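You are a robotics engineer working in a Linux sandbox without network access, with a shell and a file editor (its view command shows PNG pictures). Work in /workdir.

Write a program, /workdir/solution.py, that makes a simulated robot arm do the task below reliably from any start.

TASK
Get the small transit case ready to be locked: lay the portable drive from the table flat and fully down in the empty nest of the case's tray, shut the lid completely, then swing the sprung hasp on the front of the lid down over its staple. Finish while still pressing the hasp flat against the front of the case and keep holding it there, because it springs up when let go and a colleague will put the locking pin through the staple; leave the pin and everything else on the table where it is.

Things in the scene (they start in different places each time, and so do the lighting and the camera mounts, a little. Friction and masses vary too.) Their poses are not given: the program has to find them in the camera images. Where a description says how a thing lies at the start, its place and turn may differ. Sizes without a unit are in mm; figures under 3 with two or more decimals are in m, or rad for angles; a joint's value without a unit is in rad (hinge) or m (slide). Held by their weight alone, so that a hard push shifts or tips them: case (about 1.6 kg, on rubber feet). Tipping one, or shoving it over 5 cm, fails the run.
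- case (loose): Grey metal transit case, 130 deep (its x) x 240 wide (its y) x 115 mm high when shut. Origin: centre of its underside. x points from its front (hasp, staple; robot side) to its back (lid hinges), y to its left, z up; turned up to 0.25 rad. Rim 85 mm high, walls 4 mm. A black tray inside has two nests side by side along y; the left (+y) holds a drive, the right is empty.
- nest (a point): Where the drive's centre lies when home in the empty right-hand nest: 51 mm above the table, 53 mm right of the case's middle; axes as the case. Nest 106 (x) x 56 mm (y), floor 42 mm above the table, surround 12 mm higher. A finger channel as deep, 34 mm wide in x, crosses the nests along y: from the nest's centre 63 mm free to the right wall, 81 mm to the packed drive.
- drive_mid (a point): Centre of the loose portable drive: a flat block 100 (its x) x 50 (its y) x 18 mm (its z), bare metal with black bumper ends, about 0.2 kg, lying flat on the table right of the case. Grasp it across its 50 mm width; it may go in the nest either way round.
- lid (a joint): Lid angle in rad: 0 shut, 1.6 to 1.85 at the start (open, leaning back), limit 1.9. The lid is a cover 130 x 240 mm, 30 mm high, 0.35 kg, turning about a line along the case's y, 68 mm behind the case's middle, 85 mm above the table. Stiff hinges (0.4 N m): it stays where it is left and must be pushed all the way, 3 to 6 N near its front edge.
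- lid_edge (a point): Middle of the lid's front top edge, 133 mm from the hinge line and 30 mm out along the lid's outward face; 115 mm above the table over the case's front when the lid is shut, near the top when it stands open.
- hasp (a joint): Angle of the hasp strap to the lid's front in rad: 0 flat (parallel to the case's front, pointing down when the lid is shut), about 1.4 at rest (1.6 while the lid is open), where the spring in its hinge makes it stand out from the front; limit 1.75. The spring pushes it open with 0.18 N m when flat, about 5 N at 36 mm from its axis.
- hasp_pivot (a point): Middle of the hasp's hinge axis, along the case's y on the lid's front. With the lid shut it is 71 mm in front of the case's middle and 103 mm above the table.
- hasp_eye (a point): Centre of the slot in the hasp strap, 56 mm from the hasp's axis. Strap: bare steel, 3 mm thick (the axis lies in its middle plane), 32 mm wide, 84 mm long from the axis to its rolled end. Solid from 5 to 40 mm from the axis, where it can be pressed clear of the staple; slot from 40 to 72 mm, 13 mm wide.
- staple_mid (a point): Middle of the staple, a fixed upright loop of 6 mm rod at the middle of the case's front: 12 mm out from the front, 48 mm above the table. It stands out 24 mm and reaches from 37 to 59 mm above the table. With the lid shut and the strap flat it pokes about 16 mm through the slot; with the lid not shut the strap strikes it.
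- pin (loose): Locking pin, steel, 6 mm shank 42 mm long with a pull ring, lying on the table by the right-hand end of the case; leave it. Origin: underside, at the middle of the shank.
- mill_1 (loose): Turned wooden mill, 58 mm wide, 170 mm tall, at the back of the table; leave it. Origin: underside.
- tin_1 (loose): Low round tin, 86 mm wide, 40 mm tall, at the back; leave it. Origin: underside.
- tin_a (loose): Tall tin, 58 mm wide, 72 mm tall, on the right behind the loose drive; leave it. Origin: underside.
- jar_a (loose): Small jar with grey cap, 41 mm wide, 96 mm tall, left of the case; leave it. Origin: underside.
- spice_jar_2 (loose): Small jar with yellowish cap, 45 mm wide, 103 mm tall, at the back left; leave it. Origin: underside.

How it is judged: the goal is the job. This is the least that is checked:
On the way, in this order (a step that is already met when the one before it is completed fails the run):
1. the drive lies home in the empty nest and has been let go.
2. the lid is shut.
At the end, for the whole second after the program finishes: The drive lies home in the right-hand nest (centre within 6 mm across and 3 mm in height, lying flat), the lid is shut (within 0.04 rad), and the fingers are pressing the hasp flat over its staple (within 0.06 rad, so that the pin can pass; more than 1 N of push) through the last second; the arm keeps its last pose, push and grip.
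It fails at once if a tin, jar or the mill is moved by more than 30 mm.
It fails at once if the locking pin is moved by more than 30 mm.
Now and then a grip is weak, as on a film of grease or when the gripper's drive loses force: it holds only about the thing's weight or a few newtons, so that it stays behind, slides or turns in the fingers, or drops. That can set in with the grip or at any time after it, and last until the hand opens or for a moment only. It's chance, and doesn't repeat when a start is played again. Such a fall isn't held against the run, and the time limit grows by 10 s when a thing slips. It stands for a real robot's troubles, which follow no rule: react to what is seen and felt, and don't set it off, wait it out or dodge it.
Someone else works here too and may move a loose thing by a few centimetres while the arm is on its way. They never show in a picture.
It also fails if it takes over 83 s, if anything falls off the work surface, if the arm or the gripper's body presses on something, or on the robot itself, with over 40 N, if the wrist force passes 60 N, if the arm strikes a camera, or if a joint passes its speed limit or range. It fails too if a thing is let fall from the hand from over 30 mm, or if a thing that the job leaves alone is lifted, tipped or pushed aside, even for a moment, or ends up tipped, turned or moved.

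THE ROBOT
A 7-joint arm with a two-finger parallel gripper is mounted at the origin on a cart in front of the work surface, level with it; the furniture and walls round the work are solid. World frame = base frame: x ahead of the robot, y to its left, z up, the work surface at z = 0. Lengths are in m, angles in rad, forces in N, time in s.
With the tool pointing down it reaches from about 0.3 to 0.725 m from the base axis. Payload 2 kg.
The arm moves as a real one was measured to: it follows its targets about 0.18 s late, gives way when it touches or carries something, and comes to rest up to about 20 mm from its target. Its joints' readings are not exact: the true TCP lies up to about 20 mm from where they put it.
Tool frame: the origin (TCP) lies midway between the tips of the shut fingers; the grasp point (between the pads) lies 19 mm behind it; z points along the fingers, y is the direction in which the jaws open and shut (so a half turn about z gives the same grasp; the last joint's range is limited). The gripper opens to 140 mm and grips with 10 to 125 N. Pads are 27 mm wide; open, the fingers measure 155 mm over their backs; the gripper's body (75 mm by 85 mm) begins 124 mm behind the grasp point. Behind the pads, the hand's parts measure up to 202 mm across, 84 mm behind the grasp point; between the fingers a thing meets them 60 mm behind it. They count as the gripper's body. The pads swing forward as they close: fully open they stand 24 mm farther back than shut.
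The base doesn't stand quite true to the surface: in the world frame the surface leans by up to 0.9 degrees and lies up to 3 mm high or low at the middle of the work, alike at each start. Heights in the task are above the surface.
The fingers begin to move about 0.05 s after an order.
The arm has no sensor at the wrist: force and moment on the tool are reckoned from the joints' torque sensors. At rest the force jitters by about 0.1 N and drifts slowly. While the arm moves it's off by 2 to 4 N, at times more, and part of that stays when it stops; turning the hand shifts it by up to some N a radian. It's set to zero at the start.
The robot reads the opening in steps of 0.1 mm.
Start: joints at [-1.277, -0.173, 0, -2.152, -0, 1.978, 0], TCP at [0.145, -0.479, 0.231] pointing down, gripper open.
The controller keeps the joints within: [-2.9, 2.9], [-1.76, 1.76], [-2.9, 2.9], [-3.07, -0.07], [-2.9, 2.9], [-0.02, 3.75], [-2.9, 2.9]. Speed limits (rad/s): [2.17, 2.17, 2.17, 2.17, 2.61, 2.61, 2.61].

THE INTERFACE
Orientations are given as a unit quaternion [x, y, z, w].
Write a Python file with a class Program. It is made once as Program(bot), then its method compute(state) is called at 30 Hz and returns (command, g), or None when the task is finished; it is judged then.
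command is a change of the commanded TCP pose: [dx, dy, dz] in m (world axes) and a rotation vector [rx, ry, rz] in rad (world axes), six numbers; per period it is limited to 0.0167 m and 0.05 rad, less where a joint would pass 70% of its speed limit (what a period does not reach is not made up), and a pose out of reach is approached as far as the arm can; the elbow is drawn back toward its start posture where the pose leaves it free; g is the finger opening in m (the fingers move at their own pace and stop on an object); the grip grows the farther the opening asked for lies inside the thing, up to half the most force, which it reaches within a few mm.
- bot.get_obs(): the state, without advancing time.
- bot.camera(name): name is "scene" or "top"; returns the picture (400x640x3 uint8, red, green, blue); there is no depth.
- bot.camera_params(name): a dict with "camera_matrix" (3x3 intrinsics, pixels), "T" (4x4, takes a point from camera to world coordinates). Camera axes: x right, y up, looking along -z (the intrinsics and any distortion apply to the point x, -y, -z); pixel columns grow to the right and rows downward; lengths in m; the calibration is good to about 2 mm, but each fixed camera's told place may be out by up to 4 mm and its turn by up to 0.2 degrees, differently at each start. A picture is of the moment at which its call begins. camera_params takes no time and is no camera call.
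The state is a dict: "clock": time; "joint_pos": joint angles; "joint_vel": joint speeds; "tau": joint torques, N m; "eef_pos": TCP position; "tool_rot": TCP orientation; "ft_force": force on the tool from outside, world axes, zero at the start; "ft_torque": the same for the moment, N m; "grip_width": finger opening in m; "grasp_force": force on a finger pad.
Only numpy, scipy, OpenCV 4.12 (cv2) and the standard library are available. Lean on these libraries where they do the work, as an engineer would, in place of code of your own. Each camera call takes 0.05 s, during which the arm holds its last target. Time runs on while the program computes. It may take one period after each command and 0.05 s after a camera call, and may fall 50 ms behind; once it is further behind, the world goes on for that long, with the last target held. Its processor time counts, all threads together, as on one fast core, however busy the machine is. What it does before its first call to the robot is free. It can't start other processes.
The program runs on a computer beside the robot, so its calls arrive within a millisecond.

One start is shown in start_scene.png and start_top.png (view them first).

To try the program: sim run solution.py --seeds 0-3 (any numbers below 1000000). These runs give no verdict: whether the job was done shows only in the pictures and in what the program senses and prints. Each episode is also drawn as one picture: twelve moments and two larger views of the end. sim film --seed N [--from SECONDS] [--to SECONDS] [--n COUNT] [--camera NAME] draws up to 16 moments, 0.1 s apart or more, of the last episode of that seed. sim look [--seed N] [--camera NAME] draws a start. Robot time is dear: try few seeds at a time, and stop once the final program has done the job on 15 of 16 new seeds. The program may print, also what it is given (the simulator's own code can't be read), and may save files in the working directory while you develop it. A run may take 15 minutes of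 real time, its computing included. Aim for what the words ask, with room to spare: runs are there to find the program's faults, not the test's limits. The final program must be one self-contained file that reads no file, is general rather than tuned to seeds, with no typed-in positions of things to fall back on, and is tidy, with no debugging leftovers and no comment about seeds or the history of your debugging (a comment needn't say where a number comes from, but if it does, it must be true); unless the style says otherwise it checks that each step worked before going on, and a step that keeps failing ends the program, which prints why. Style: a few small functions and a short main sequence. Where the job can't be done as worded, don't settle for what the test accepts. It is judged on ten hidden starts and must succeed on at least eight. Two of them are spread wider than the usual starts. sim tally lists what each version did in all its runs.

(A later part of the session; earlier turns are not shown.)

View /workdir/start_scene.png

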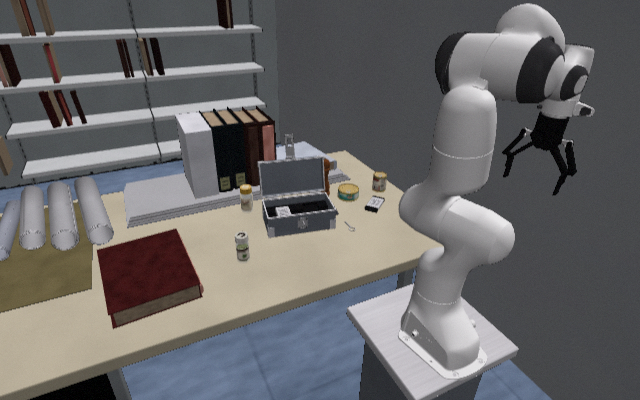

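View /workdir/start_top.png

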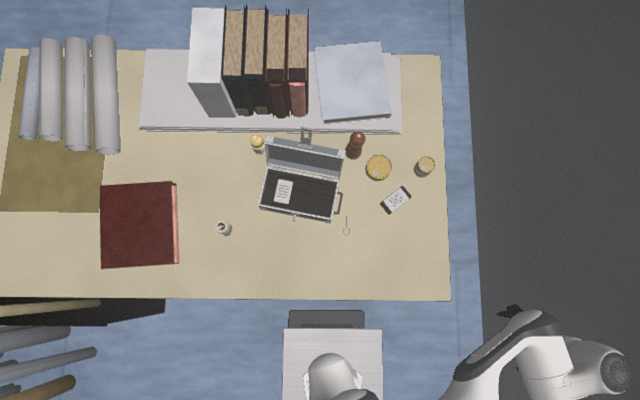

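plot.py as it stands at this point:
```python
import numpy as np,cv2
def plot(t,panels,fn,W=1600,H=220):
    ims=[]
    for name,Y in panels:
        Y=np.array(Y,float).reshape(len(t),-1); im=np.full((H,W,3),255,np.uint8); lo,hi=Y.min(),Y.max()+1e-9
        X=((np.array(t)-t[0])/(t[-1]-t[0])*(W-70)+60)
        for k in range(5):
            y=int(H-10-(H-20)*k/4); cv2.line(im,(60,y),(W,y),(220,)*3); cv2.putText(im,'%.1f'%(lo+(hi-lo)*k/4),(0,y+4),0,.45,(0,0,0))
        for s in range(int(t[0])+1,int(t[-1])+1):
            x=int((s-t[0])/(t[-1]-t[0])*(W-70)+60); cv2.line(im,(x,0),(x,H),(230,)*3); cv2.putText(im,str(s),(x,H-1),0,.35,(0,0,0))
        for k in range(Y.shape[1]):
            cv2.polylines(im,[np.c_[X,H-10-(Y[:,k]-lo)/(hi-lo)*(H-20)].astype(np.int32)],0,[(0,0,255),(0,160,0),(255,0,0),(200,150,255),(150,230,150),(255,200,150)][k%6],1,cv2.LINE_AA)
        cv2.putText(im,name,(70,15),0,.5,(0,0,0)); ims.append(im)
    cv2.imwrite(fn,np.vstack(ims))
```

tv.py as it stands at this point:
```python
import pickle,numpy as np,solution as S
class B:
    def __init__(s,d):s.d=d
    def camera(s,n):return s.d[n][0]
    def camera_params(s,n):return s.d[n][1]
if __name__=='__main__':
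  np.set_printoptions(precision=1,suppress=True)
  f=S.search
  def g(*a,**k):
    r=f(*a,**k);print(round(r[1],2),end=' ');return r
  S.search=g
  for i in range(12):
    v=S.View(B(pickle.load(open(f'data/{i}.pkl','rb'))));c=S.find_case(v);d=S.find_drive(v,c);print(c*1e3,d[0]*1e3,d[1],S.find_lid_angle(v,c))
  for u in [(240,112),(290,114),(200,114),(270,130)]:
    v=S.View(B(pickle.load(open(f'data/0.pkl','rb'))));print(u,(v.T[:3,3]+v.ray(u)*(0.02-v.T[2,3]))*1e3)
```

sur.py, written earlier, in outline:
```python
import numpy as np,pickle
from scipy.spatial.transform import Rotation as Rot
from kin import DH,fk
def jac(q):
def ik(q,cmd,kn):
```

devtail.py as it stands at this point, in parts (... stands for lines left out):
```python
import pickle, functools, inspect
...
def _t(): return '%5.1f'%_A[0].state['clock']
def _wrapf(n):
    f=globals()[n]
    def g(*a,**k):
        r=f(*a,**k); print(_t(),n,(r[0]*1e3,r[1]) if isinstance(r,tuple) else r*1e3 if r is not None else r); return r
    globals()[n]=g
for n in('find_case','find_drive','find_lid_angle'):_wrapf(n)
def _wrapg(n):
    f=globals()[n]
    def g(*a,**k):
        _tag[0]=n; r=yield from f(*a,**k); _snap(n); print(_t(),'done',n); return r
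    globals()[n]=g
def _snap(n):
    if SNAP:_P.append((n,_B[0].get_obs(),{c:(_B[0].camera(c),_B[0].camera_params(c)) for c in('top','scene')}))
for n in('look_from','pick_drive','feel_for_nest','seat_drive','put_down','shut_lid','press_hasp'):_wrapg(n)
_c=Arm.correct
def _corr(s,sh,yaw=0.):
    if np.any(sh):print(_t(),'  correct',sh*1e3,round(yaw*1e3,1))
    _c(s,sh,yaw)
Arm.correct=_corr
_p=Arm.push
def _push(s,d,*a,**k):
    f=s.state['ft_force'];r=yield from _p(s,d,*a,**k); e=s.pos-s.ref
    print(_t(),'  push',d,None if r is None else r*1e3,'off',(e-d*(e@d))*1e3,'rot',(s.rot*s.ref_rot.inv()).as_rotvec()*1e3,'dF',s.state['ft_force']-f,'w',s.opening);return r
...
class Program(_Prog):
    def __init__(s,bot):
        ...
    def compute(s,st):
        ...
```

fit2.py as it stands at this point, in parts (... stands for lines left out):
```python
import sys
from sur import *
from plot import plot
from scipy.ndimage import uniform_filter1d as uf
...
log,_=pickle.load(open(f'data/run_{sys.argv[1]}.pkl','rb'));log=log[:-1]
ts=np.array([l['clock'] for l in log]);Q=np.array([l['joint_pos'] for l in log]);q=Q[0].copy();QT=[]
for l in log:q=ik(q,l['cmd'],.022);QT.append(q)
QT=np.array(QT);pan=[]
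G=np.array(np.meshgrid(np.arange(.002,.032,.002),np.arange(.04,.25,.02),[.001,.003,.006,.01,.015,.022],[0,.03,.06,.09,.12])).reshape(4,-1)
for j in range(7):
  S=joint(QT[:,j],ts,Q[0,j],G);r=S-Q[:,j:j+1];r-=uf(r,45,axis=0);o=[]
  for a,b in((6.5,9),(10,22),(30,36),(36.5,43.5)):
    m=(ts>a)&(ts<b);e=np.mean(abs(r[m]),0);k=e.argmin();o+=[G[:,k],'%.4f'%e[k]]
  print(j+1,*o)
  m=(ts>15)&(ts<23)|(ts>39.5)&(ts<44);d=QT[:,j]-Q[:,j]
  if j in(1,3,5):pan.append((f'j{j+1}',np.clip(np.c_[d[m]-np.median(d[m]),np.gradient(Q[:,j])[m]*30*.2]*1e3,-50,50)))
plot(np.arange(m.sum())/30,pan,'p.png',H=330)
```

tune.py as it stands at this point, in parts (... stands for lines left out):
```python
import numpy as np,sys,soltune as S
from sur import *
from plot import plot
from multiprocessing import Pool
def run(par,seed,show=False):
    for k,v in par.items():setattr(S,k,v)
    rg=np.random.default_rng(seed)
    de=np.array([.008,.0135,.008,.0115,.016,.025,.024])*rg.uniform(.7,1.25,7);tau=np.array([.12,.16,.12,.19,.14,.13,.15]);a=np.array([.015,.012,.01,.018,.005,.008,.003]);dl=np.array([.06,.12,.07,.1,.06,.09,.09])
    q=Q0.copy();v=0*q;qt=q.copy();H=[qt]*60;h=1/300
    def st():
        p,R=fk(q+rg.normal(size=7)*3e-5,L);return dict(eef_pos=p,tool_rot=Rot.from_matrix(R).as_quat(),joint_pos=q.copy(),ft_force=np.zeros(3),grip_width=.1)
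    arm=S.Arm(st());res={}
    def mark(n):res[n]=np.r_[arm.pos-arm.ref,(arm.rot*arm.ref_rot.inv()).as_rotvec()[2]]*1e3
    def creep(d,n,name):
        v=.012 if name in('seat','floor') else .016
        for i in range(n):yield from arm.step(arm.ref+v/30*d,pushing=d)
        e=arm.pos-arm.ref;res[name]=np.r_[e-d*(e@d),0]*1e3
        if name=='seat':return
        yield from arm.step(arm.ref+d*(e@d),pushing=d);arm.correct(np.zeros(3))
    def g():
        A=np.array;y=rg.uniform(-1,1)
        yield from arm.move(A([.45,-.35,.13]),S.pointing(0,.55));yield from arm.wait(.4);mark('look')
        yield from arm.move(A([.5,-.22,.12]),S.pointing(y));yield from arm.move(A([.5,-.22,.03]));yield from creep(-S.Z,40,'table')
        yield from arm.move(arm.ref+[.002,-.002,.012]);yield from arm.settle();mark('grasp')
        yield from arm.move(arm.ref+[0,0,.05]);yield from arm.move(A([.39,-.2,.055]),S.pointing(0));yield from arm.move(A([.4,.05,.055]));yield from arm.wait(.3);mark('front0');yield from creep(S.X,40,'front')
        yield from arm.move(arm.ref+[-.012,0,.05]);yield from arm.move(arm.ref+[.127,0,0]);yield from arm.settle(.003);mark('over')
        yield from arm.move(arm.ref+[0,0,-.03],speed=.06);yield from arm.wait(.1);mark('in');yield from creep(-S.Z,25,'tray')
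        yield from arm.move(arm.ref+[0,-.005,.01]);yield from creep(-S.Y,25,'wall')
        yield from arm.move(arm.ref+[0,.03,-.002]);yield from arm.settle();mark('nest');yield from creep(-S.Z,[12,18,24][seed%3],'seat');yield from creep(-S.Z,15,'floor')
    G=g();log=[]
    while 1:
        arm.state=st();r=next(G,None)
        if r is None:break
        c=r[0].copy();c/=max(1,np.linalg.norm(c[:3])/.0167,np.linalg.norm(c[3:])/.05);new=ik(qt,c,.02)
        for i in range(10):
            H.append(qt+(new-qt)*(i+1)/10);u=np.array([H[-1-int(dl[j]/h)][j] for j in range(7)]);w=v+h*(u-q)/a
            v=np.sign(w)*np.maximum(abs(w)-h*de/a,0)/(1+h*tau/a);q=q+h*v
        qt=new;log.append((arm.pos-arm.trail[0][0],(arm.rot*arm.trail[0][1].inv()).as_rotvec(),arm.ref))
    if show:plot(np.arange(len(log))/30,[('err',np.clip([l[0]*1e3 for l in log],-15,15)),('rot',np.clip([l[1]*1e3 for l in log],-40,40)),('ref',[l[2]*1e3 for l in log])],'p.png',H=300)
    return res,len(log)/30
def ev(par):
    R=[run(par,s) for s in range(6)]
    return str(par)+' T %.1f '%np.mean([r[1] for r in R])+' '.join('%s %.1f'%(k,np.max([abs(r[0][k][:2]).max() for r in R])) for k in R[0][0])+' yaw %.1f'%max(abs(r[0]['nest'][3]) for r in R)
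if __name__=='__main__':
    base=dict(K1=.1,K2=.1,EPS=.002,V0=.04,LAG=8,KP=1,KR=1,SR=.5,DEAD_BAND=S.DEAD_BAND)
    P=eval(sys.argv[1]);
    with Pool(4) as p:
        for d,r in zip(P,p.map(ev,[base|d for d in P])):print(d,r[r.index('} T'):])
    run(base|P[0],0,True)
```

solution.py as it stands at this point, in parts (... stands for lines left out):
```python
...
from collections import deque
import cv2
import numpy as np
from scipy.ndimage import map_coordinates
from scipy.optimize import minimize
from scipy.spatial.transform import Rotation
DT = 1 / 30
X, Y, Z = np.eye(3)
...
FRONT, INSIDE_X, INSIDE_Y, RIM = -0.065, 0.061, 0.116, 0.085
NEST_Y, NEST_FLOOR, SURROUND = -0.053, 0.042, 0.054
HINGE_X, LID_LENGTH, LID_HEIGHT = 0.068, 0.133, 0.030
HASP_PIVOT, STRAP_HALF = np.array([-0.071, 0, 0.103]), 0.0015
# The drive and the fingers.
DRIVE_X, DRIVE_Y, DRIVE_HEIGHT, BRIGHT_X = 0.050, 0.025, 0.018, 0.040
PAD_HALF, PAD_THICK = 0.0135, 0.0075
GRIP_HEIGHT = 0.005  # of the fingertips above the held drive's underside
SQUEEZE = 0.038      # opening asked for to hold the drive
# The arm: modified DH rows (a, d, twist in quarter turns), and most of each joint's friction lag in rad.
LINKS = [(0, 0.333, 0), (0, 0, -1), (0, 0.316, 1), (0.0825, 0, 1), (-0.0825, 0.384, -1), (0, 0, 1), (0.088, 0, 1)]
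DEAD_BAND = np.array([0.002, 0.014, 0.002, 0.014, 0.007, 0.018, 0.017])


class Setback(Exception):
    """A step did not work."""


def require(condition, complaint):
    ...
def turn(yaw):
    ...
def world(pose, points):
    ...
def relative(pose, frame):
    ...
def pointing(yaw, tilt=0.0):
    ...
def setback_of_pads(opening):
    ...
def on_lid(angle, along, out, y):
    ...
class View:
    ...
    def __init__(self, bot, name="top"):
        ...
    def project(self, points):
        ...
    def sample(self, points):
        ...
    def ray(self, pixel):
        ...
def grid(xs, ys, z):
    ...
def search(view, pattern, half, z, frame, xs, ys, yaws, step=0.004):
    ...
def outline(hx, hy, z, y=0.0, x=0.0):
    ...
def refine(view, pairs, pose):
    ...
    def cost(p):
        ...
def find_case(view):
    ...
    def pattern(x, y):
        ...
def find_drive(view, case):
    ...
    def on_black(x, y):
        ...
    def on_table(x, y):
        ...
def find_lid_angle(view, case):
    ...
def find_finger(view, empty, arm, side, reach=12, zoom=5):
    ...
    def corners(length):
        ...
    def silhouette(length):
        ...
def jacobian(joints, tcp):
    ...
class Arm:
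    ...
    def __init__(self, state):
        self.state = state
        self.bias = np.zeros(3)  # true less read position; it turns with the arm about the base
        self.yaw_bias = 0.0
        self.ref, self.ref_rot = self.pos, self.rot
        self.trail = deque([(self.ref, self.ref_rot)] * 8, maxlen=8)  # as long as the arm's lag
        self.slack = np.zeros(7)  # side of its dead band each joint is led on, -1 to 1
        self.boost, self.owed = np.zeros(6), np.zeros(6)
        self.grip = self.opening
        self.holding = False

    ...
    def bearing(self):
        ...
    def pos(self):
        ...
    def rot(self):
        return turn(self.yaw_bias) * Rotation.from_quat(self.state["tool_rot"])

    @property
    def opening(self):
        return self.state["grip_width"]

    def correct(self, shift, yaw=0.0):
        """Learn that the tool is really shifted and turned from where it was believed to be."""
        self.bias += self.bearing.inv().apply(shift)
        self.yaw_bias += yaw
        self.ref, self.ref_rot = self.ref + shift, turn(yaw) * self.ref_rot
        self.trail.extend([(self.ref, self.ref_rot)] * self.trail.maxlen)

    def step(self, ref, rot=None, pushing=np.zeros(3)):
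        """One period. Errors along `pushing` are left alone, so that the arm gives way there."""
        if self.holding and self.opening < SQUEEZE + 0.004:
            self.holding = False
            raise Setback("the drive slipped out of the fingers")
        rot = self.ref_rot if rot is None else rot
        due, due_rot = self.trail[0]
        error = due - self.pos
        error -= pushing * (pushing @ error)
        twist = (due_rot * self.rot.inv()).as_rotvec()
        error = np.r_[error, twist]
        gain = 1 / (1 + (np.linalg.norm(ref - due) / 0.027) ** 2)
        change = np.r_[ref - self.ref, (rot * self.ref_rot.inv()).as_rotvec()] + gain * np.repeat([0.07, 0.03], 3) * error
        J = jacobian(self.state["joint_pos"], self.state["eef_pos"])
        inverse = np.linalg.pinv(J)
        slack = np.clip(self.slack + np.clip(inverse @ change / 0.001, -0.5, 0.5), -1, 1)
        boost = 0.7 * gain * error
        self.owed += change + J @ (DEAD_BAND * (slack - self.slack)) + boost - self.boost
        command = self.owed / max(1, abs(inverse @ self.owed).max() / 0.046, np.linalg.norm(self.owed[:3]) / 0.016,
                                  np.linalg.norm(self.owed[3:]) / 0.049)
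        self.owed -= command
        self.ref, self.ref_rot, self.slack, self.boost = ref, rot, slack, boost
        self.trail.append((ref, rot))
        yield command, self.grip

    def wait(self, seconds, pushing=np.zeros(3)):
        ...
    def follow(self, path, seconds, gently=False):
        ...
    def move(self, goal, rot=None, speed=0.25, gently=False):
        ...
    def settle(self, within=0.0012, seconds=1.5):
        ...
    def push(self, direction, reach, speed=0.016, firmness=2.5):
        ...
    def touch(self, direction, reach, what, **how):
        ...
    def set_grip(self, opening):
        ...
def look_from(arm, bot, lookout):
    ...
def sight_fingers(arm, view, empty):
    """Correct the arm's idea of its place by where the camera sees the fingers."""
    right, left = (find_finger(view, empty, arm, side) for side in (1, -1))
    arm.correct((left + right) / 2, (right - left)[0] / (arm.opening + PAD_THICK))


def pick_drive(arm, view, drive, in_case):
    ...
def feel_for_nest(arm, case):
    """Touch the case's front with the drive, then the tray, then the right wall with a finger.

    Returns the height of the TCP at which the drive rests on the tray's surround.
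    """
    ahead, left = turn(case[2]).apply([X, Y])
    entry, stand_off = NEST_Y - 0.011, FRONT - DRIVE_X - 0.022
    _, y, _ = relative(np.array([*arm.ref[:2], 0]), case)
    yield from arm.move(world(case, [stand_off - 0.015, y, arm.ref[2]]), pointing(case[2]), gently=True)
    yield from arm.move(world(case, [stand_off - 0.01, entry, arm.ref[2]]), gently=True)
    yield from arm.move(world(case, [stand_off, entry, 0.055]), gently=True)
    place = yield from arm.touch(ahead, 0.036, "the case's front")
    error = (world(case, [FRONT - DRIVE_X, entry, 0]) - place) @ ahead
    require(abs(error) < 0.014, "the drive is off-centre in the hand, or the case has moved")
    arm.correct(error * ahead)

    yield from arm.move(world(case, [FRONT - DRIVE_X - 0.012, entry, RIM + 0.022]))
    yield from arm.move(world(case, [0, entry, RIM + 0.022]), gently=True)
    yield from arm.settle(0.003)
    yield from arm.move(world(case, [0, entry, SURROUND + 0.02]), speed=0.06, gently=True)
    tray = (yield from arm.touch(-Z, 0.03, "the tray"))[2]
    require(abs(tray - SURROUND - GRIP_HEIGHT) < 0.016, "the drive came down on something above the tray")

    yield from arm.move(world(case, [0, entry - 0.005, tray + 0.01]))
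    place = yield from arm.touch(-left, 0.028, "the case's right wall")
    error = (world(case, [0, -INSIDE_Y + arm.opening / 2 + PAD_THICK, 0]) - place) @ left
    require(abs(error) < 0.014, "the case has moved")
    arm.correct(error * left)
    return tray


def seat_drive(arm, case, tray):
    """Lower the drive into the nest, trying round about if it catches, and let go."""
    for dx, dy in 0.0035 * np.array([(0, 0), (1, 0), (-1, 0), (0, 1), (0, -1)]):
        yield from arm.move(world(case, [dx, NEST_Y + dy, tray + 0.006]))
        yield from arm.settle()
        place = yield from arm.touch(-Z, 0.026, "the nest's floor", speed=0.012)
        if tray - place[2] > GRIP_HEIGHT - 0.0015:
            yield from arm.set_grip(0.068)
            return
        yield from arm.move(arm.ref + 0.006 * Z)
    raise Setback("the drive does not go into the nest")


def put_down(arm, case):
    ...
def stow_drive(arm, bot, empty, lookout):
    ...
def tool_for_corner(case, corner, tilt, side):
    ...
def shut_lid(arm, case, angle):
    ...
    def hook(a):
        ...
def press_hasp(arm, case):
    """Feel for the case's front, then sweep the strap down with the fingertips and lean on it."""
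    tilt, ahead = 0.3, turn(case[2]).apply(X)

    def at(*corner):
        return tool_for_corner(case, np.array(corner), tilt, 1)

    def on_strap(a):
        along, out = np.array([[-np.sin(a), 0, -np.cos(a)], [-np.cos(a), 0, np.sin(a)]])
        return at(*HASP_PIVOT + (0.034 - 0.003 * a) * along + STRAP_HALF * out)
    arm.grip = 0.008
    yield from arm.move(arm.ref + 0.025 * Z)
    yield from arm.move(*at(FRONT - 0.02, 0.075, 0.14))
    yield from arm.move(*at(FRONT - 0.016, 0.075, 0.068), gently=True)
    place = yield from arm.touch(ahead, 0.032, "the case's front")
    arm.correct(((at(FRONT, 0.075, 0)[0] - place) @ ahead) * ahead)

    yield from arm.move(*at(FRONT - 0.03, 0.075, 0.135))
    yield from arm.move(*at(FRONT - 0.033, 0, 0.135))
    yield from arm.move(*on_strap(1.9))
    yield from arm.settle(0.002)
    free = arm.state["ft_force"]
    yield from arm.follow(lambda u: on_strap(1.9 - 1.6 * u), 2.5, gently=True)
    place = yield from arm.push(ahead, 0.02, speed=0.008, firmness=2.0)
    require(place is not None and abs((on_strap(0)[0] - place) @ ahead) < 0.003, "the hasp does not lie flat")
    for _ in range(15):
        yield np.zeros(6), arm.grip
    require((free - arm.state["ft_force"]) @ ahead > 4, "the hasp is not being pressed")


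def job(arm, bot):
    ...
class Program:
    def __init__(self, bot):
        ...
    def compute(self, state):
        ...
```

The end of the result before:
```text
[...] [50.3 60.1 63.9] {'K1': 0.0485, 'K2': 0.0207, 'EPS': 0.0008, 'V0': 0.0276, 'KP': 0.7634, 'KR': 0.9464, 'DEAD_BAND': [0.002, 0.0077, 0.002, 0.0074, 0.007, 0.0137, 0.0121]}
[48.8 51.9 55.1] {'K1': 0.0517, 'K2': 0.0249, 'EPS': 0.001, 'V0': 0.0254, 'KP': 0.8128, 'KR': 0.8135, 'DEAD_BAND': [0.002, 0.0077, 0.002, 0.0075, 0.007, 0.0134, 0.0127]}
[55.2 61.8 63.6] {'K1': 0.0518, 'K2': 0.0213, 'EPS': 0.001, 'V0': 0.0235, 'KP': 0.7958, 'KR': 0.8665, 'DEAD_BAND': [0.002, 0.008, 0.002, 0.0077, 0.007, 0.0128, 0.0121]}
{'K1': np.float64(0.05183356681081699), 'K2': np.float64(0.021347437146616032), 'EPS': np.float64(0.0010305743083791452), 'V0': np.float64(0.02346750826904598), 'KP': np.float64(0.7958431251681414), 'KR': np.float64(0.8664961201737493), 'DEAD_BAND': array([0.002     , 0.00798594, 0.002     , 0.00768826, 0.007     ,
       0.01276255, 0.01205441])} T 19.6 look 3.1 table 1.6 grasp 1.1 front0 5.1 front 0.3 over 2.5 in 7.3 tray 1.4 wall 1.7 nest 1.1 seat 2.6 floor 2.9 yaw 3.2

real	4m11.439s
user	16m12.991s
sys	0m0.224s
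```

```bash
cd /workdir; python3 - <<'E'
s=open('solution.py').read()
def rep(a,b):
    global s
    assert a in s,a
    s=s.replace(a,b)
rep("[0.002, 0.014, 0.002, 0.014, 0.007, 0.018, 0.017]","[0.002, 0.008, 0.002, 0.0075, 0.007, 0.013, 0.012]")
rep("[0.07, 0.03]","[0.05, 0.025]");rep("0.027) ** 2","0.025) ** 2");rep("0.7 * gain * error","0.75 * gain * error")
rep("        self.yaw_bias = 0.0\n","");rep("turn(self.yaw_bias) * ","");rep("        self.yaw_bias += yaw\n","")
rep("def correct(self, shift, yaw=0.0):","def correct(self, shift):");rep("really shifted and turned from","really shifted from")
rep("self.ref, self.ref_rot = self.ref + shift, turn(yaw) * self.ref_rot","self.ref = self.ref + shift")
rep("arm.correct((left + right) / 2, (right - left)[0] / (arm.opening + PAD_THICK))","arm.correct((left + right) / 2)")
rep("GRIP_HEIGHT = 0.005","GRIP_HEIGHT = 0.006")
rep("tray + 0.006]","tray + 0.012]");rep('touch(-Z, 0.026, "the nest','touch(-Z, 0.03, "the nest');rep("arm.ref + 0.006 * Z","arm.ref + 0.01 * Z");rep("tray + 0.01]","tray + 0.012]")
rep("(0.034 - 0.003 * a)","(0.033 - 0.003 * a)")
rep("arm.push(ahead, 0.02, speed=0.008, firmness=2.0)","arm.push(np.cos(0.25) * ahead - np.sin(0.25) * Z, 0.03, speed=0.01, firmness=1.5)\n    print('flat', (on_strap(0)[0] - place) @ ahead * 1e3, arm.state['grasp_force'])")
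open('solution.py','w').write(s)
s=open('devtail.py').read()
rep("def _corr(s,sh,yaw=0.):","def _corr(s,sh):");rep(",round(yaw*1e3,1))",")");rep("_c(s,sh,yaw)","_c(s,sh)")
rep("for n in('find_case','find_drive','find_lid_angle'):_wrapf(n)","""for n in('find_case','find_lid_angle'):_wrapf(n)
_fd=find_drive
def find_drive(v,c):
    r=_fd(v,c);print(_t(),'drive',*(('IN CASE',(relative(r[0],c)-[0,NEST_Y,0])*1e3) if r[1] else (r[0]*1e3,)));return r""")
rep("; _snap(n); print(_t(),'done',n)","; _snap(n)")
rep(",'w',s.opening)",",'g %.1f'%s.state['grasp_force'])")
open('devtail.py','w').write(s)
E
cat solution.py devtail.py > dev.py; sim run dev.py --seeds 1-4
```

```text
seed 1: ran (50.7 s, 0.17 s of it while the program computed)
  peaks (forces smoothed over 0.04 s; joint_speed as a share of its limit): {'wrist_N': 12.33, 'joint_speed': 0.56}
  printed:
      0.1 find_case [556.6 100.9 222.8]
      0.1 drive [ 540.7 -252.  -341.1]
      2.6 find_case [556.5 100.8 221.6]
      2.6 drive [ 540.7 -252.  -340.8]
      2.6   correct [-2.7 17.6 -0. ]
      6.1   push [-0. -0. -1.] [ 539.8 -253.8    2.6] off [-1.  -1.8  0. ] rot [8.6 1.3 2.8] dF [-4.8  0.9 13.5] g 7.0
      6.1   correct [  1.3  -3.7 -10.8]
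      9.4 find_case [556.6 100.9 222.6]
     14.3   push [1.  0.2 0. ] [456.3  13.2  53.2] off [-0.2  0.7 -1.8] rot [ 2.6  4.8 -0.9] dF [-2.6  2.6  0.7] g 62.6
     14.4   correct [2.1 0.5 0. ]
     18.4   push [-0. -0. -1.] [570.4  37.7  56.3] off [-0.3 -0.7  0. ] rot [-0.3  4.4 -0.2] dF [ 0.1 -0.6  3.4] g 62.7
     20.3   push [ 0.2 -1.  -0. ] [574.1  14.4  68.5] off [-1.9 -0.4  0.2] rot [-2.6 -0.8 -4.8] dF [-2.5  2.2  0.6] g 65.0
     20.4   correct [-0.7  2.9  0. ]
     24.6   push [-0. -0. -1.] [567.3  48.8  44.1] off [-1.  -0.3  0. ] rot [0.8 4.4 0.2] dF [-2.1  1.7  3.6] g 62.9
     28.8 find_case [556.6 100.9 223. ]
     28.8 drive IN CASE [-0.   1.7  6.5]
     28.8 find_case [556.6 100.9 223. ]
     28.8 find_lid_angle 1760.0000000000007
     38.2   push [-0. -0. -1.] [514.2 180.4 115. ] off [-2.4 -1.6  0. ] rot [-3.2  8.1  0.6] dF [-4.7 -0.   6.4] g 3.5
     38.2   correct [0.  0.  4.7]
     41.5   push [1.  0.2 0. ] [464.7 157.6  65.7] off [-0.2  0.7  1.7] rot [ 2.5 -3.5  1.2] dF [-9.3 -1.6  9.1] g 3.9
     41.6   correct [-0.9 -0.2 -0. ]
     48.6   push [ 0.9  0.2 -0.2] [474.8  82.   64.9] off [-0.2 -0.4 -1. ] rot [-0.1  3.5 -0.3] dF [-3.5 -0.7  5.6] g 4.4
    flat -1.4670852671075878 4.398495492375218
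    key 2883056 q4min -2.808127844097889 q4max -1.7822167738204626
seed 2: ran (54.55 s, 0.12 s of it while the program computed)
  peaks (forces smoothed over 0.04 s; joint_speed as a share of its limit): {'wrist_N': 12.55, 'joint_speed': 0.51}; upsets: ['drive was moved 19 mm at 2.0 s']
  printed:
      0.1 find_case [ 574.5  154.2 -205.8]
      0.1 drive [ 507.9 -215.3  402.5]
      2.5 find_case [ 574.5  154.3 -205.2]
      2.5 drive [ 524.7 -224.4  409.9]
      2.5   correct [ 1.6 11.9 -0. ]
      6.0   push [-0. -0. -1.] [ 524.7 -225.3    2.4] off [-0.1 -0.9  0. ] rot [ 9.9  0.7 -1.2] dF [-4.9  1.1 11.3] g 4.4
      6.0   correct [  1.4  -3.2 -10.6]
      9.3 find_case [ 574.5  154.3 -205.2]
     14.4   push [ 1.  -0.2  0. ] [450.  114.8  53.7] off [-0.  -0.1 -1.3] rot [-0.4  6.   2.3] dF [-2.   0.9  0.4] g 62.5
     14.5   correct [-1.1  0.2 -0. ]
     18.7   push [-0. -0. -1.] [561.5  91.6  57.6] off [ 0. -0.  0.] rot [-0.9  3.7 -2.6] dF [-0.3  0.4  3.8] g 62.7
     20.8   push [-0.2 -1.  -0. ] [558.4  71.4  70.3] off [ 1.1 -0.2  0.7] rot [-0.3 -1.9 -0.3] dF [ 1.6  2.  -1.8] g 65.2
     20.8   correct [-0.2 -0.9 -0. ]
     24.0   push [-0. -0. -1.] [561.9 102.3  54.6] off [-1.8 -0.1  0. ] rot [1.  8.3 1.9] dF [-1.8  0.9  5. ] g 62.8
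     28.1   push [-0. -0. -1.] [567.2 101.8  46.2] off [0.1 0.1 0. ] rot [-0.5  2.6  0.5] dF [-0.8  0.3  3.6] g 62.8
     32.3 find_case [ 574.5  154.3 -204.9]
     32.3 drive IN CASE [2.8 1.6 6.5]
     32.3 find_case [ 574.5  154.3 -204.9]
     32.3 find_lid_angle 1690.000000000001
     42.1   push [-0. -0. -1.] [568.  243.1 115.1] off [-3.7 -1.6  0. ] rot [-3.   7.9 -1.5] dF [-5.8 -0.6  7.3] g 3.5
     42.1   correct [0.  0.  4.5]
     45.5   push [ 1.  -0.2  0. ] [512.1 243.9  65.4] off [0.  0.1 1.4] rot [ 3.5 -1.2 -7.9] dF [-5.6  0.3  4.5] g 2.2
     45.5   correct [ 1.4 -0.3  0. ]
     52.5   push [ 0.9 -0.2 -0.2] [491.2 172.4  66. ] off [ 0.1  0.8 -0.4] rot [-0.6 -0.5 -3.5] dF [-4.9  0.   4.3] g 4.3
    flat -0.15512928638571613 4.292163004029135
    key 2728060 q4min -2.7357619150900505 q4max -1.520036403160934
seed 3: ran (50.01 s, 0.14 s of it while the program computed)
  peaks (forces smoothed over 0.04 s; joint_speed as a share of its limit): {'wrist_N': 12.01, 'joint_speed': 0.56}; upsets: ['drive was moved 25 mm at 1.1 s']
  printed:
      0.1 find_case [579.1 111.2  39.5]
      0.1 drive [ 353.7 -249.7 -687.5]
      2.5 find_case [579.2 111.2  39.7]
      2.5 drive [ 341.  -228.  -685.6]
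      2.5   correct [ 0.7  7.6 -0. ]
      6.2   push [-0. -0. -1.] [ 340.7 -228.2   -0.1] off [-0.2 -0.2  0. ] rot [6.5 1.1 3. ] dF [-3.2  4.9 17.7] g 9.3
      6.2   correct [ 1.  -2.7 -8.1]
      8.8 find_case [579.2 111.2  39.8]
     14.1   push [1. 0. 0.] [469.9  42.7  53.1] off [ 0.  -0.1 -1.9] rot [ 0.4  6.6 -1.6] dF [-1.7  1.5  1.7] g 62.7
     14.1   correct [-3.1 -0.1 -0. ]
     18.0   push [-0. -0. -1.] [581.5  47.   59.1] off [-0.2 -0.2  0. ] rot [-0.9  4.6 -0.6] dF [0.8 2.2 4.2] g 62.8
     19.8   push [ 0. -1. -0.] [583.9  26.6  70.1] off [ 1.4  0.1 -1. ] rot [-1.8 -1.5 -3.3] dF [-1.6  2.5  0.6] g 65.4
     19.8   correct [ 0.  -0.6 -0. ]
     23.1   push [-0. -0. -1.] [579.4  57.7  51.1] off [-1.8 -0.5  0. ] rot [ 1.2  7.9 -0.4] dF [-0.1  0.4  6.5] g 65.6
     27.4 find_case [579.2 111.2  39.9]
     27.4 drive IN CASE [-1.4  1.  18.7]
     27.4 find_case [579.2 111.2  39.9]
     27.4 find_lid_angle 1810.000000000001
     37.2   push [-0. -0. -1.] [551.9 196.  117.8] off [-2.7 -2.3  0. ] rot [-4.8  4.8 -2.1] dF [-6.3 -0.4  6.6] g 3.6
     37.3   correct [0.  0.  1.9]
     41.0   push [1. 0. 0.] [502.2 182.4  63.8] off [ 0.  -0.8 -0.2] rot [ 1.7  0.  -5.5] dF [-7.8 -0.3  3.4] g 2.6
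     41.0   correct [-3.7 -0.1 -0. ]
     47.9   push [ 1.   0.  -0.2] [494.3 108.   65.2] off [-0.3  0.2 -1. ] rot [-0.6  2.8 -0.2] dF [-5.3 -1.8  3.8] g 4.3
    flat -0.3923425789911624 4.281042865300151
    key 2882922 q4min -2.7276924622951655 q4max -1.5927936983285984
seed 4: ran (51.75 s, 0.12 s of it while the program computed)
  peaks (forces smoothed over 0.04 s; joint_speed as a share of its limit): {'wrist_N': 11.66, 'joint_speed': 0.51}
  printed:
      0.1 find_case [ 493.9  202.5 -214.4]
      0.1 drive [ 541.8 -178.1  508.4]
      2.5 find_case [ 494.   202.5 -213.2]
      2.5 drive [ 541.8 -178.   509.4]
      2.5   correct [-7.7 15.5 -0. ]
      6.1   push [-0. -0. -1.] [ 541.6 -179.4    2. ] off [-0.2 -1.3  0. ] rot [ 9.   2.1 -1.5] dF [-1.9  1.5  8.5] g 3.4
      6.1   correct [  1.2  -2.9 -10.3]
      9.4 find_case [ 494.   202.5 -213.2]
     14.6   push [ 1.  -0.2  0. ] [370.9 162.5  53.4] off [-0.2 -1.1 -1.6] rot [-2.5  6.3  9.8] dF [-2.   0.8  1.3] g 62.5
     14.7   correct [-3.1  0.7 -0. ]
     18.8   push [-0. -0. -1.] [480.3 139.9  57.4] off [-0.1  0.   0. ] rot [-2.5  4.6 -2.9] dF [-2.6 -1.7  2.7] g 62.7
     21.1   push [-0.2 -1.  -0. ] [476.  116.3  70.2] off [ 0.6 -0.1  0.8] rot [ 0.2 -2.7 -0. ] dF [-0.   5.3  1.2] g 65.5
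     21.2   correct [0.6 2.6 0. ]
     25.5   push [-0. -0. -1.] [482.9 150.9  46.2] off [0.1 0.2 0. ] rot [0.9 2.6 0.8] dF [-1.8 -1.1  2. ] g 62.7
     29.6 find_case [ 493.9  202.4 -213.8]
     29.6 drive IN CASE [-0.4  2.6 12.1]
     29.6 find_case [ 493.9  202.4 -213.8]
     29.6 find_lid_angle 1830.000000000001
     39.7   push [-0. -0. -1.] [490.6 289.5 114.6] off [-1.4 -3.4  0. ] rot [-7.2  3.2 -2.9] dF [-3.4  0.5  7.5] g 3.7
     39.7   correct [0. 0. 5.]
     42.7   push [ 1.  -0.2  0. ] [429.2 293.1  65.7] off [-0.  -0.1  1.7] rot [ 2.6 -2.7 -6.7] dF [-6.  -0.6  6.3] g 2.6
     42.8   correct [ 4.5 -1.   0. ]
     49.7   push [ 0.9 -0.2 -0.2] [410.3 221.9  65.9] off [ 0.1  1.3 -0.5] rot [ 0.9 -1.3 -3. ] dF [-1.9  2.1  4.5] g 4.0
    flat 0.3834829125948492 3.9513787098530884
    key 2897816 q4min -2.9869108023320408 q4max -1.6743887202827796
seed 1 drawn, picture: /workdir/pics/film_22_1.png
seed 2 drawn, picture: /workdir/pics/film_22_2.png
seed 3 drawn, picture: /workdir/pics/film_22_3.png
seed 4 drawn, picture: /workdir/pics/film_22_4.png
4 run
```

```bash
cd /workdir; cat > t6.py <<'E'
import pickle,numpy as np,sys,cv2
from plot import plot
import solution as S
from tv import B
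pan=[];out=[]
for k in sys.argv[1:]:
    log,pics=pickle.load(open(f'data/run_{k}.pkl','rb'))
    L=[l for l in log if l['tag']=='seat_drive'][:150];L+=[L[-1]]*(150-len(L))
    pan.append((k,np.clip([np.r_[(l['pos']-l['ref'])[:2]*1e3,(l['pos'][2]-.057)*500] for l in L],-7,7)))
    for n,o,p in pics:
        if n in('shut_lid','end'):
            for c in('scene','top')[:1+(n=='shut_lid')]:
                v=S.View(B(p),c);u=v.project(pics[-1][1]['eef_pos']+[.04*(c=='top'),0,0]);z=110 if c=='top' else 70
                out.append(cv2.resize(cv2.getRectSubPix(p[c][0],(z,z),tuple(u)),(420,420),interpolation=cv2.INTER_CUBIC)[...,::-1])
plot(np.arange(150)/30,pan,'p.png',H=200)
cv2.imwrite('z.png',np.hstack([np.vstack(out[i:i+3]) for i in range(0,len(out),3)]))
E
python3 t6.py 2883056 2728060 2882922 2897816
```

View /workdir/p.png

View /workdir/z.png

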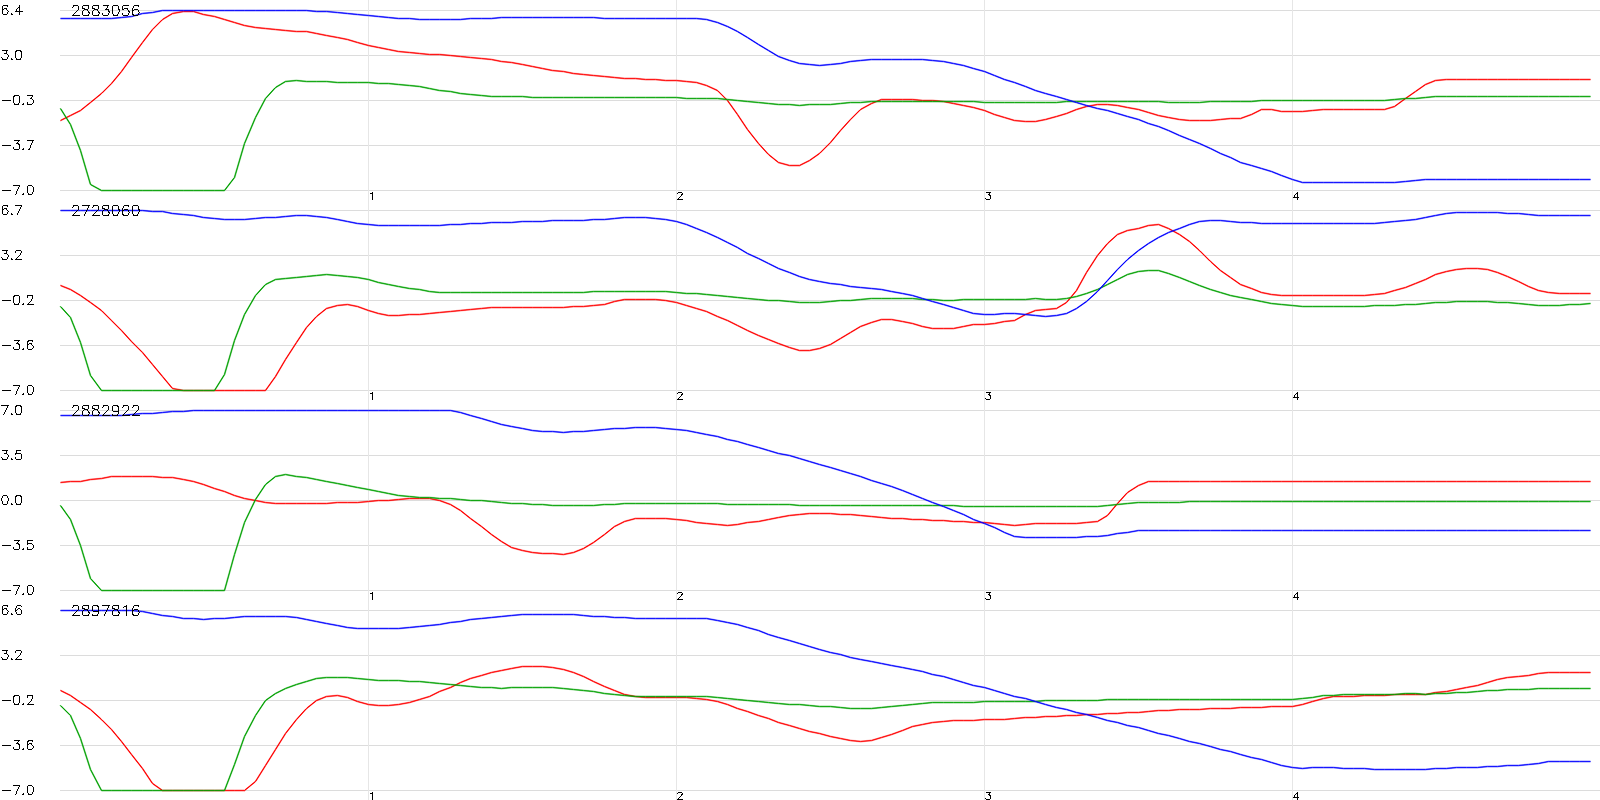

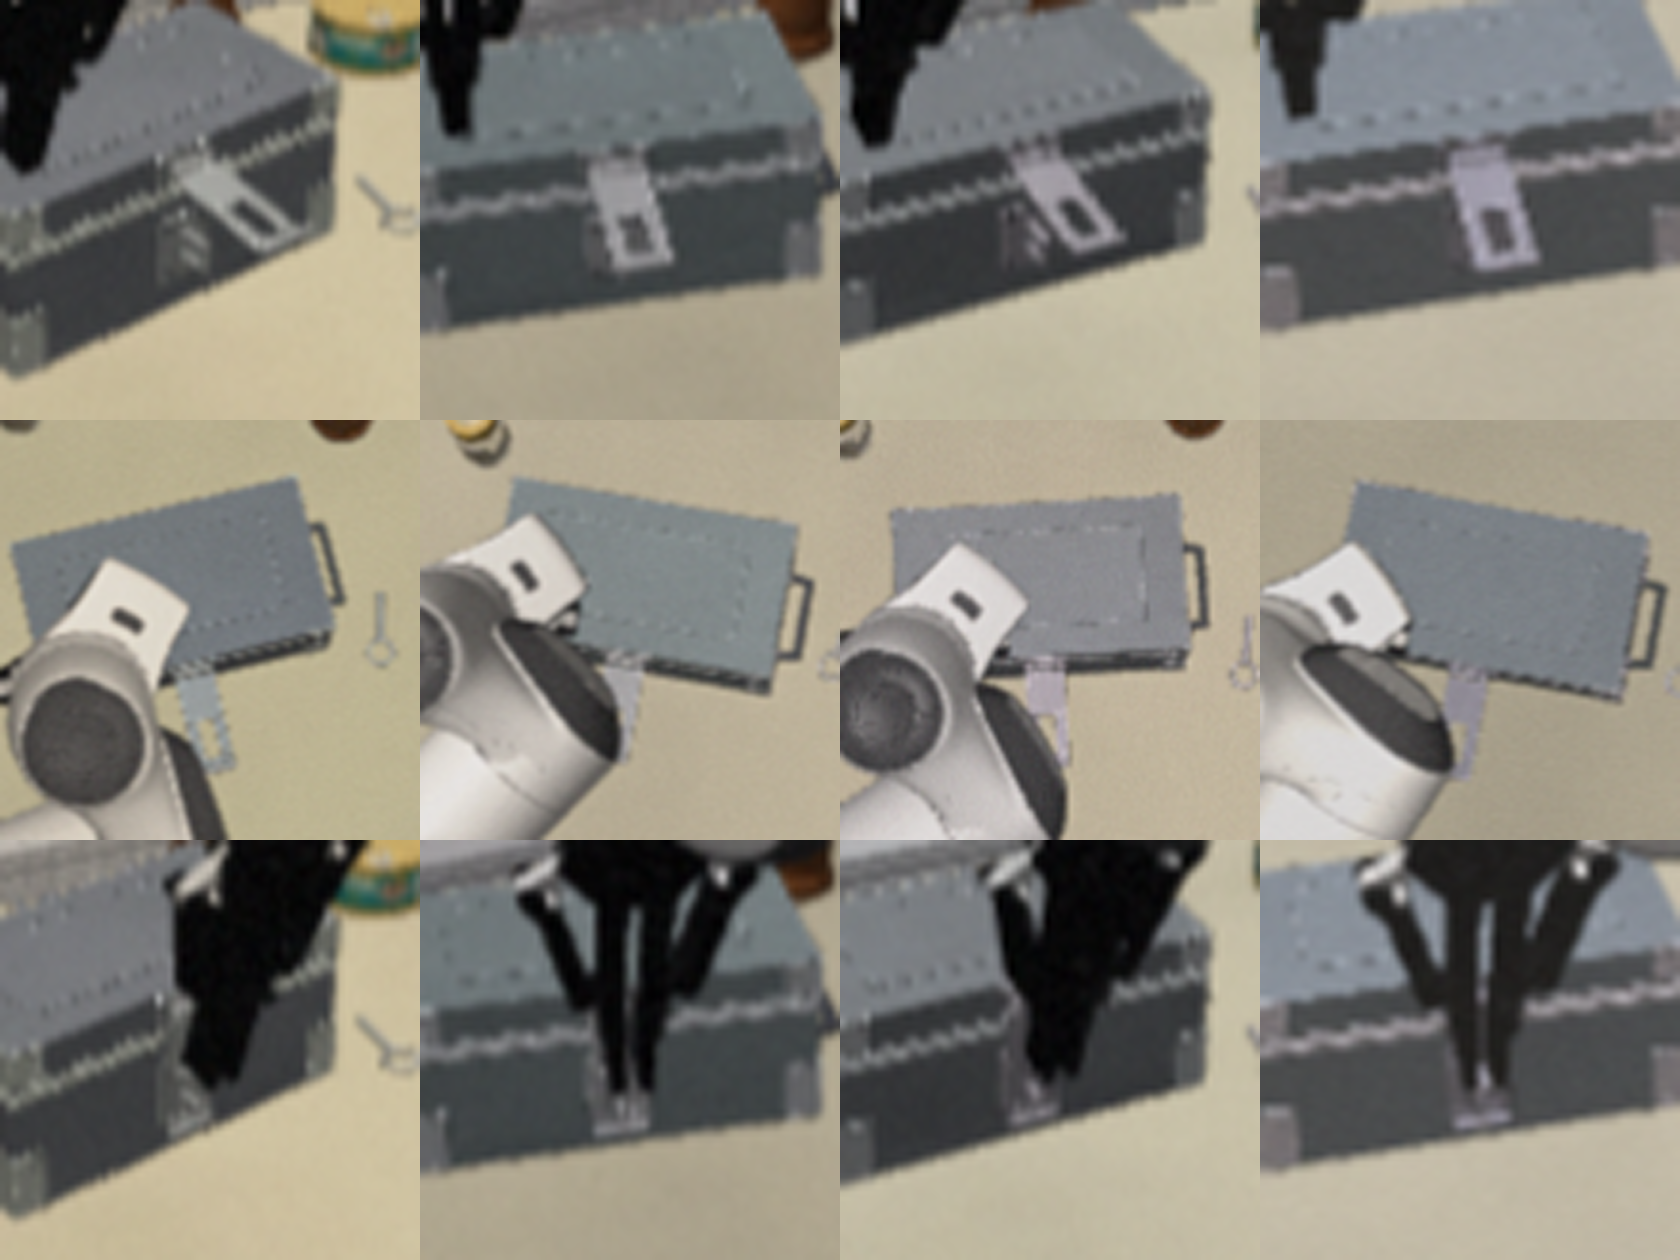

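```bash
cd /workdir; sed -i 's/for a,b in((6.5,9),(10,22),(30,36),(36.5,43.5))/for a,b in((6.5,14),(14.8,24),(28,46))/' fit2.py; for k in 2883056 2728060 2882922 2897816; do (python3 fit2.py $k | sed -n '2p;4p;6p' > f$k.txt) & done; wait; cat f2*.txt; rm f2*.txt
```

```text
2 [0.026 0.18  0.022 0.06 ] 0.0020 [0.012 0.14  0.01  0.12 ] 0.0026 [0.018 0.14  0.006 0.12 ] 0.0039
4 [0.014 0.2   0.022 0.03 ] 0.0015 [0.03  0.14  0.003 0.12 ] 0.0023 [0.01 0.2  0.01 0.06] 0.0035
6 [0.02  0.12  0.003 0.12 ] 0.0013 [0.026 0.14  0.015 0.03 ] 0.0017 [0.028 0.16  0.015 0.03 ] 0.0026
2 [0.02 0.16 0.01 0.09] 0.0017 [0.01 0.14 0.01 0.12] 0.0024 [0.018 0.14  0.01  0.12 ] 0.0038
4 [0.014 0.22  0.015 0.06 ] 0.0022 [0.016 0.16  0.01  0.09 ] 0.0016 [0.012 0.14  0.001 0.12 ] 0.0032
6 [0.03  0.14  0.015 0.06 ] 0.0012 [0.028 0.12  0.01  0.06 ] 0.0017 [0.028 0.14  0.015 0.03 ] 0.0030
2 [0.02  0.18  0.015 0.09 ] 0.0022 [0.024 0.12  0.006 0.12 ] 0.0020 [0.014 0.16  0.01  0.12 ] 0.0034
4 [0.01  0.24  0.015 0.03 ] 0.0015 [0.028 0.18  0.022 0.03 ] 0.0022 [0.012 0.16  0.003 0.09 ] 0.0035
6 [0.024 0.14  0.006 0.12 ] 0.0012 [0.028 0.1   0.006 0.09 ] 0.0015 [0.03  0.14  0.015 0.03 ] 0.0028
2 [0.03  0.16  0.015 0.09 ] 0.0027 [0.014 0.18  0.022 0.06 ] 0.0021 [0.02  0.14  0.006 0.12 ] 0.0037
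4 [0.01  0.22  0.022 0.03 ] 0.0015 [0.028 0.22  0.022 0.03 ] 0.0026 [0.01  0.22  0.015 0.03 ] 0.0030
6 [0.028 0.12  0.006 0.06 ] 0.0018 [0.026 0.12  0.015 0.03 ] 0.0016 [0.028 0.14  0.01  0.06 ] 0.0028
```

```bash
cd /workdir; cat > t7.py <<'E'
from sur import *
import solution as S
np.set_printoptions(precision=2,suppress=True,linewidth=160)
log,_=pickle.load(open('data/run_2897816.pkl','rb'));l=min(log,key=lambda l:l['joint_pos'][3]);print(l['clock'],l['tag'],l['eef_pos'],l['joint_pos'])
def solve(p,R):
    q=np.array([0,0,0,-2.2,0,2.2,0.])
    for i in range(150):
        a,b=fk(q,L);e=np.r_[p-a,(R*Rot.from_matrix(b).inv()).as_rotvec()];q=ik(q,e*.2,.05)
    return q,np.linalg.norm(e)
for c in((.46,.03,0),(.49,.06,0.25),(.49,.06,-.25),(.47,.2,-.25),(.47,.2,.25)):
  for t in(.14,.2,.3):
    print(c,t,[solve(*S.tool_for_corner(c,np.array(k),t,1))[0][[1,3,5]] for k in((-.105,0,.13),(-.1,0,.08),(-.0725,0,.07),(-.085,.075,.14))])
for c in((.59,.2,-.25),(.63,.24,-.3),(.63,.24,.3),(.63,0,-.3)):
  for t in(.25,.35,.45):print(c,t,[solve(*S.tool_for_corner(c,np.array(k),t,-1)) for k in((.16,.088,.26),)])
E
python3 t7.py; python3 - <<'E'
s=open('tune.py').read().replace(".016,.025,.024])*rg.uniform(.7,1.25,7)",".016,.027,.024])*rg.uniform(.85,1.15,7)").replace("[0,.03,-.002]","[0,.03,0]")
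s=s.replace("base=dict(K1=.1,K2=.1,EPS=.002,V0=.04,LAG=8,KP=1,KR=1,SR=.5,DEAD_BAND=S.DEAD_BAND)","base=dict(K1=.05,K2=.025,EPS=.001,V0=.025,KP=.75,KR=.75,DEAD_BAND=S.DEAD_BAND);D=lambda a,b,c:dict(DEAD_BAND=np.array([.002,a,.002,b,.009,c,.016]))").replace("range(6)]","range(9)]")
open('tune.py','w').write(s)
E
OMP_NUM_THREADS=1 python3 tune.py "[D(.008,.0075,.013),D(.008,.0075,.018),D(.008,.0075,.022),D(.01,.0075,.022),D(.01,.006,.024),D(.008,.0075,.02)|dict(K1=.07),D(.008,.0075,.02)|dict(K1=.07,K2=.05),D(.008,.0075,.02)|dict(EPS=.0005)]"
```

```text
11.5 feel_for_nest [ 0.29 -0.06  0.06] [-0.3  -0.6   0.14 -2.99  0.1   2.38 -0.04]
(0.46, 0.03, 0) 0.14 [array([-0.74, -2.94,  2.34]), array([-0.59, -2.99,  2.54]), array([-0.45, -2.92,  2.61]), array([-0.61, -2.83,  2.35])]
(0.46, 0.03, 0) 0.2 [array([-0.81, -3.  ,  2.39]), array([-0.65, -3.06,  2.61]), array([-0.5 , -2.99,  2.69]), array([-0.67, -2.89,  2.41])]
(0.46, 0.03, 0) 0.3 [array([-0.94, -3.12,  2.47]), array([-0.74, -3.17,  2.73]), array([-0.56, -3.1 ,  2.84]), array([-0.77, -3.  ,  2.51])]
(0.49, 0.06, 0.25) 0.14 [array([-0.6 , -2.85,  2.39]), array([-0.46, -2.89,  2.58]), array([-0.33, -2.82,  2.63]), array([-0.56, -2.79,  2.37])]
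(0.49, 0.06, 0.25) 0.2 [array([-0.66, -2.91,  2.45]), array([-0.5 , -2.96,  2.65]), array([-0.37, -2.89,  2.71]), array([-0.62, -2.86,  2.44])]
(0.49, 0.06, 0.25) 0.3 [array([-0.75, -3.02,  2.56]), array([-0.57, -3.07,  2.79]), array([-0.42, -2.99,  2.87]), array([-0.71, -2.97,  2.56])]
(0.49, 0.06, -0.25) 0.14 [array([-0.54, -2.8 ,  2.38]), array([-0.41, -2.85,  2.56]), array([-0.3 , -2.79,  2.61]), array([-0.36, -2.62,  2.37])]
(0.49, 0.06, -0.25) 0.2 [array([-0.59, -2.86,  2.44]), array([-0.45, -2.91,  2.63]), array([-0.34, -2.85,  2.68]), array([-0.39, -2.67,  2.43])]
(0.49, 0.06, -0.25) 0.3 [array([-0.67, -2.96,  2.53]), array([-0.5 , -3.  ,  2.74]), array([-0.38, -2.93,  2.81]), array([-0.45, -2.76,  2.52])]
(0.47, 0.2, -0.25) 0.14 [array([-0.38, -2.66,  2.37]), array([-0.27, -2.71,  2.53]), array([-0.19, -2.66,  2.56]), array([-0.17, -2.43,  2.33])]
(0.47, 0.2, -0.25) 0.2 [array([-0.41, -2.71,  2.41]), array([-0.29, -2.75,  2.57]), array([-0.21, -2.7 ,  2.61]), array([-0.2 , -2.47,  2.37])]
(0.47, 0.2, -0.25) 0.3 [array([-0.45, -2.77,  2.47]), array([-0.32, -2.8 ,  2.64]), array([-0.23, -2.76,  2.68]), array([-0.23, -2.53,  2.43])]
(0.47, 0.2, 0.25) 0.14 [array([-0.53, -2.8 ,  2.41]), array([-0.39, -2.84,  2.59]), array([-0.28, -2.77,  2.63]), array([-0.4 , -2.66,  2.39])]
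(0.47, 0.2, 0.25) 0.2 [array([-0.58, -2.86,  2.48]), array([-0.43, -2.91,  2.67]), array([-0.31, -2.83,  2.72]), array([-0.44, -2.73,  2.46])]
(0.47, 0.2, 0.25) 0.3 [array([-0.67, -2.97,  2.59]), array([-0.49, -3.01,  2.81]), array([-0.36, -2.94,  2.87]), array([-0.51, -2.83,  2.59])]
(0.59, 0.2, -0.25) 0.25 [(array([ 0.4 ,  0.73, -0.07, -0.88, -0.1 ,  1.81,  0.61]), np.float64(1.9541982837606622e-14))]
(0.59, 0.2, -0.25) 0.35 [(array([ 0.44,  0.57, -0.09, -1.18, -0.17,  2.03,  0.67]), np.float64(9.29575566957209e-15))]
(0.59, 0.2, -0.25) 0.45 [(array([ 0.49,  0.47, -0.12, -1.38, -0.26,  2.2 ,  0.75]), np.float64(6.990251370491963e-15))]
(0.63, 0.24, -0.3) 0.25 [(array([ 0.43,  0.93, -0.16, -0.54, -0.02,  1.67,  0.65]), np.float64(0.03828955959356422))]
(0.63, 0.24, -0.3) 0.35 [(array([ 0.46,  1.03, -0.24, -0.38, -0.  ,  1.68,  0.67]), np.float64(0.015821065794481757))]
(0.63, 0.24, -0.3) 0.45 [(array([ 0.51,  0.73, -0.15, -0.95, -0.21,  2.01,  0.77]), np.float64(2.185535058995518e-14))]
(0.63, 0.24, 0.3) 0.25 [(array([ 0.48,  1.02, -0.05, -0.37, -0.  ,  1.63,  0.16]), np.float64(0.011597676779446007))]
(0.63, 0.24, 0.3) 0.35 [(array([ 0.49,  0.68, -0.03, -1.  , -0.05,  2.03,  0.19]), np.float64(1.7258949730949166e-14))]
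(0.63, 0.24, 0.3) 0.45 [(array([ 0.51,  0.54, -0.04, -1.29, -0.07,  2.27,  0.21]), np.float64(7.954961638866606e-15))]
(0.63, 0, -0.3) 0.25 [(array([ 0.1 ,  0.7 , -0.04, -0.92, -0.06,  1.86,  0.38]), np.float64(1.871724994340895e-14))]
(0.63, 0, -0.3) 0.35 [(array([ 0.13,  0.54, -0.06, -1.23, -0.11,  2.09,  0.42]), np.float64(9.17873731024261e-15))]
(0.63, 0, -0.3) 0.45 [(array([ 0.16,  0.43, -0.08, -1.44, -0.18,  2.29,  0.48]), np.float64(5.679598311680575e-15))]
{'DEAD_BAND': array([0.002 , 0.008 , 0.002 , 0.0075, 0.009 , 0.013 , 0.016 ])} } T 20.1 look 2.6 table 1.4 grasp 1.6 front0 5.3 front 0.3 over 2.7 in 5.4 tray 0.8 wall 1.7 nest 2.4 seat 2.8 floor 4.6 yaw 5.2
{'DEAD_BAND': array([0.002 , 0.008 , 0.002 , 0.0075, 0.009 , 0.018 , 0.016 ])} } T 20.3 look 3.7 table 2.0 grasp 1.1 front0 4.4 front 0.4 over 2.7 in 7.5 tray 0.7 wall 1.4 nest 1.9 seat 1.9 floor 3.1 yaw 4.5
{'DEAD_BAND': array([0.002 , 0.008 , 0.002 , 0.0075, 0.009 , 0.022 , 0.016 ])} } T 20.1 look 4.5 table 2.4 grasp 1.1 front0 3.8 front 0.5 over 2.9 in 8.8 tray 1.2 wall 1.4 nest 1.4 seat 1.6 floor 1.9 yaw 4.1
{'DEAD_BAND': array([0.002 , 0.01  , 0.002 , 0.0075, 0.009 , 0.022 , 0.016 ])} } T 19.4 look 4.6 table 2.4 grasp 1.1 front0 4.5 front 0.5 over 2.6 in 8.1 tray 1.0 wall 1.4 nest 1.4 seat 1.8 floor 1.8 yaw 4.1
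{'DEAD_BAND': array([0.002, 0.01 , 0.002, 0.006, 0.009, 0.024, 0.016])} } T 19.4 look 4.7 table 2.7 grasp 1.5 front0 5.4 front 0.6 over 2.3 in 8.7 tray 1.2 wall 1.4 nest 1.4 seat 2.5 floor 3.4 yaw 4.0
{'DEAD_BAND': array([0.002 , 0.008 , 0.002 , 0.0075, 0.009 , 0.02  , 0.016 ]), 'K1': 0.07} } T 20.0 look 4.7 table 1.1 grasp 1.2 front0 4.0 front 0.3 over 3.0 in 7.9 tray 1.1 wall 1.6 nest 1.1 seat 1.8 floor 1.6 yaw 2.4
{'DEAD_BAND': array([0.002 , 0.008 , 0.002 , 0.0075, 0.009 , 0.02  , 0.016 ]), 'K1': 0.07, 'K2': 0.05} } T 20.4 look 5.3 table 1.3 grasp 0.8 front0 4.1 front 0.2 over 2.8 in 8.6 tray 1.1 wall 1.4 nest 1.8 seat 2.4 floor 2.6 yaw 2.1
{'DEAD_BAND': array([0.002 , 0.008 , 0.002 , 0.0075, 0.009 , 0.02  , 0.016 ]), 'EPS': 0.0005} } T 20.3 look 4.1 table 2.2 grasp 1.2 front0 3.7 front 0.5 over 2.9 in 9.1 tray 2.1 wall 1.5 nest 1.7 seat 2.3 floor 2.8 yaw 3.5
```

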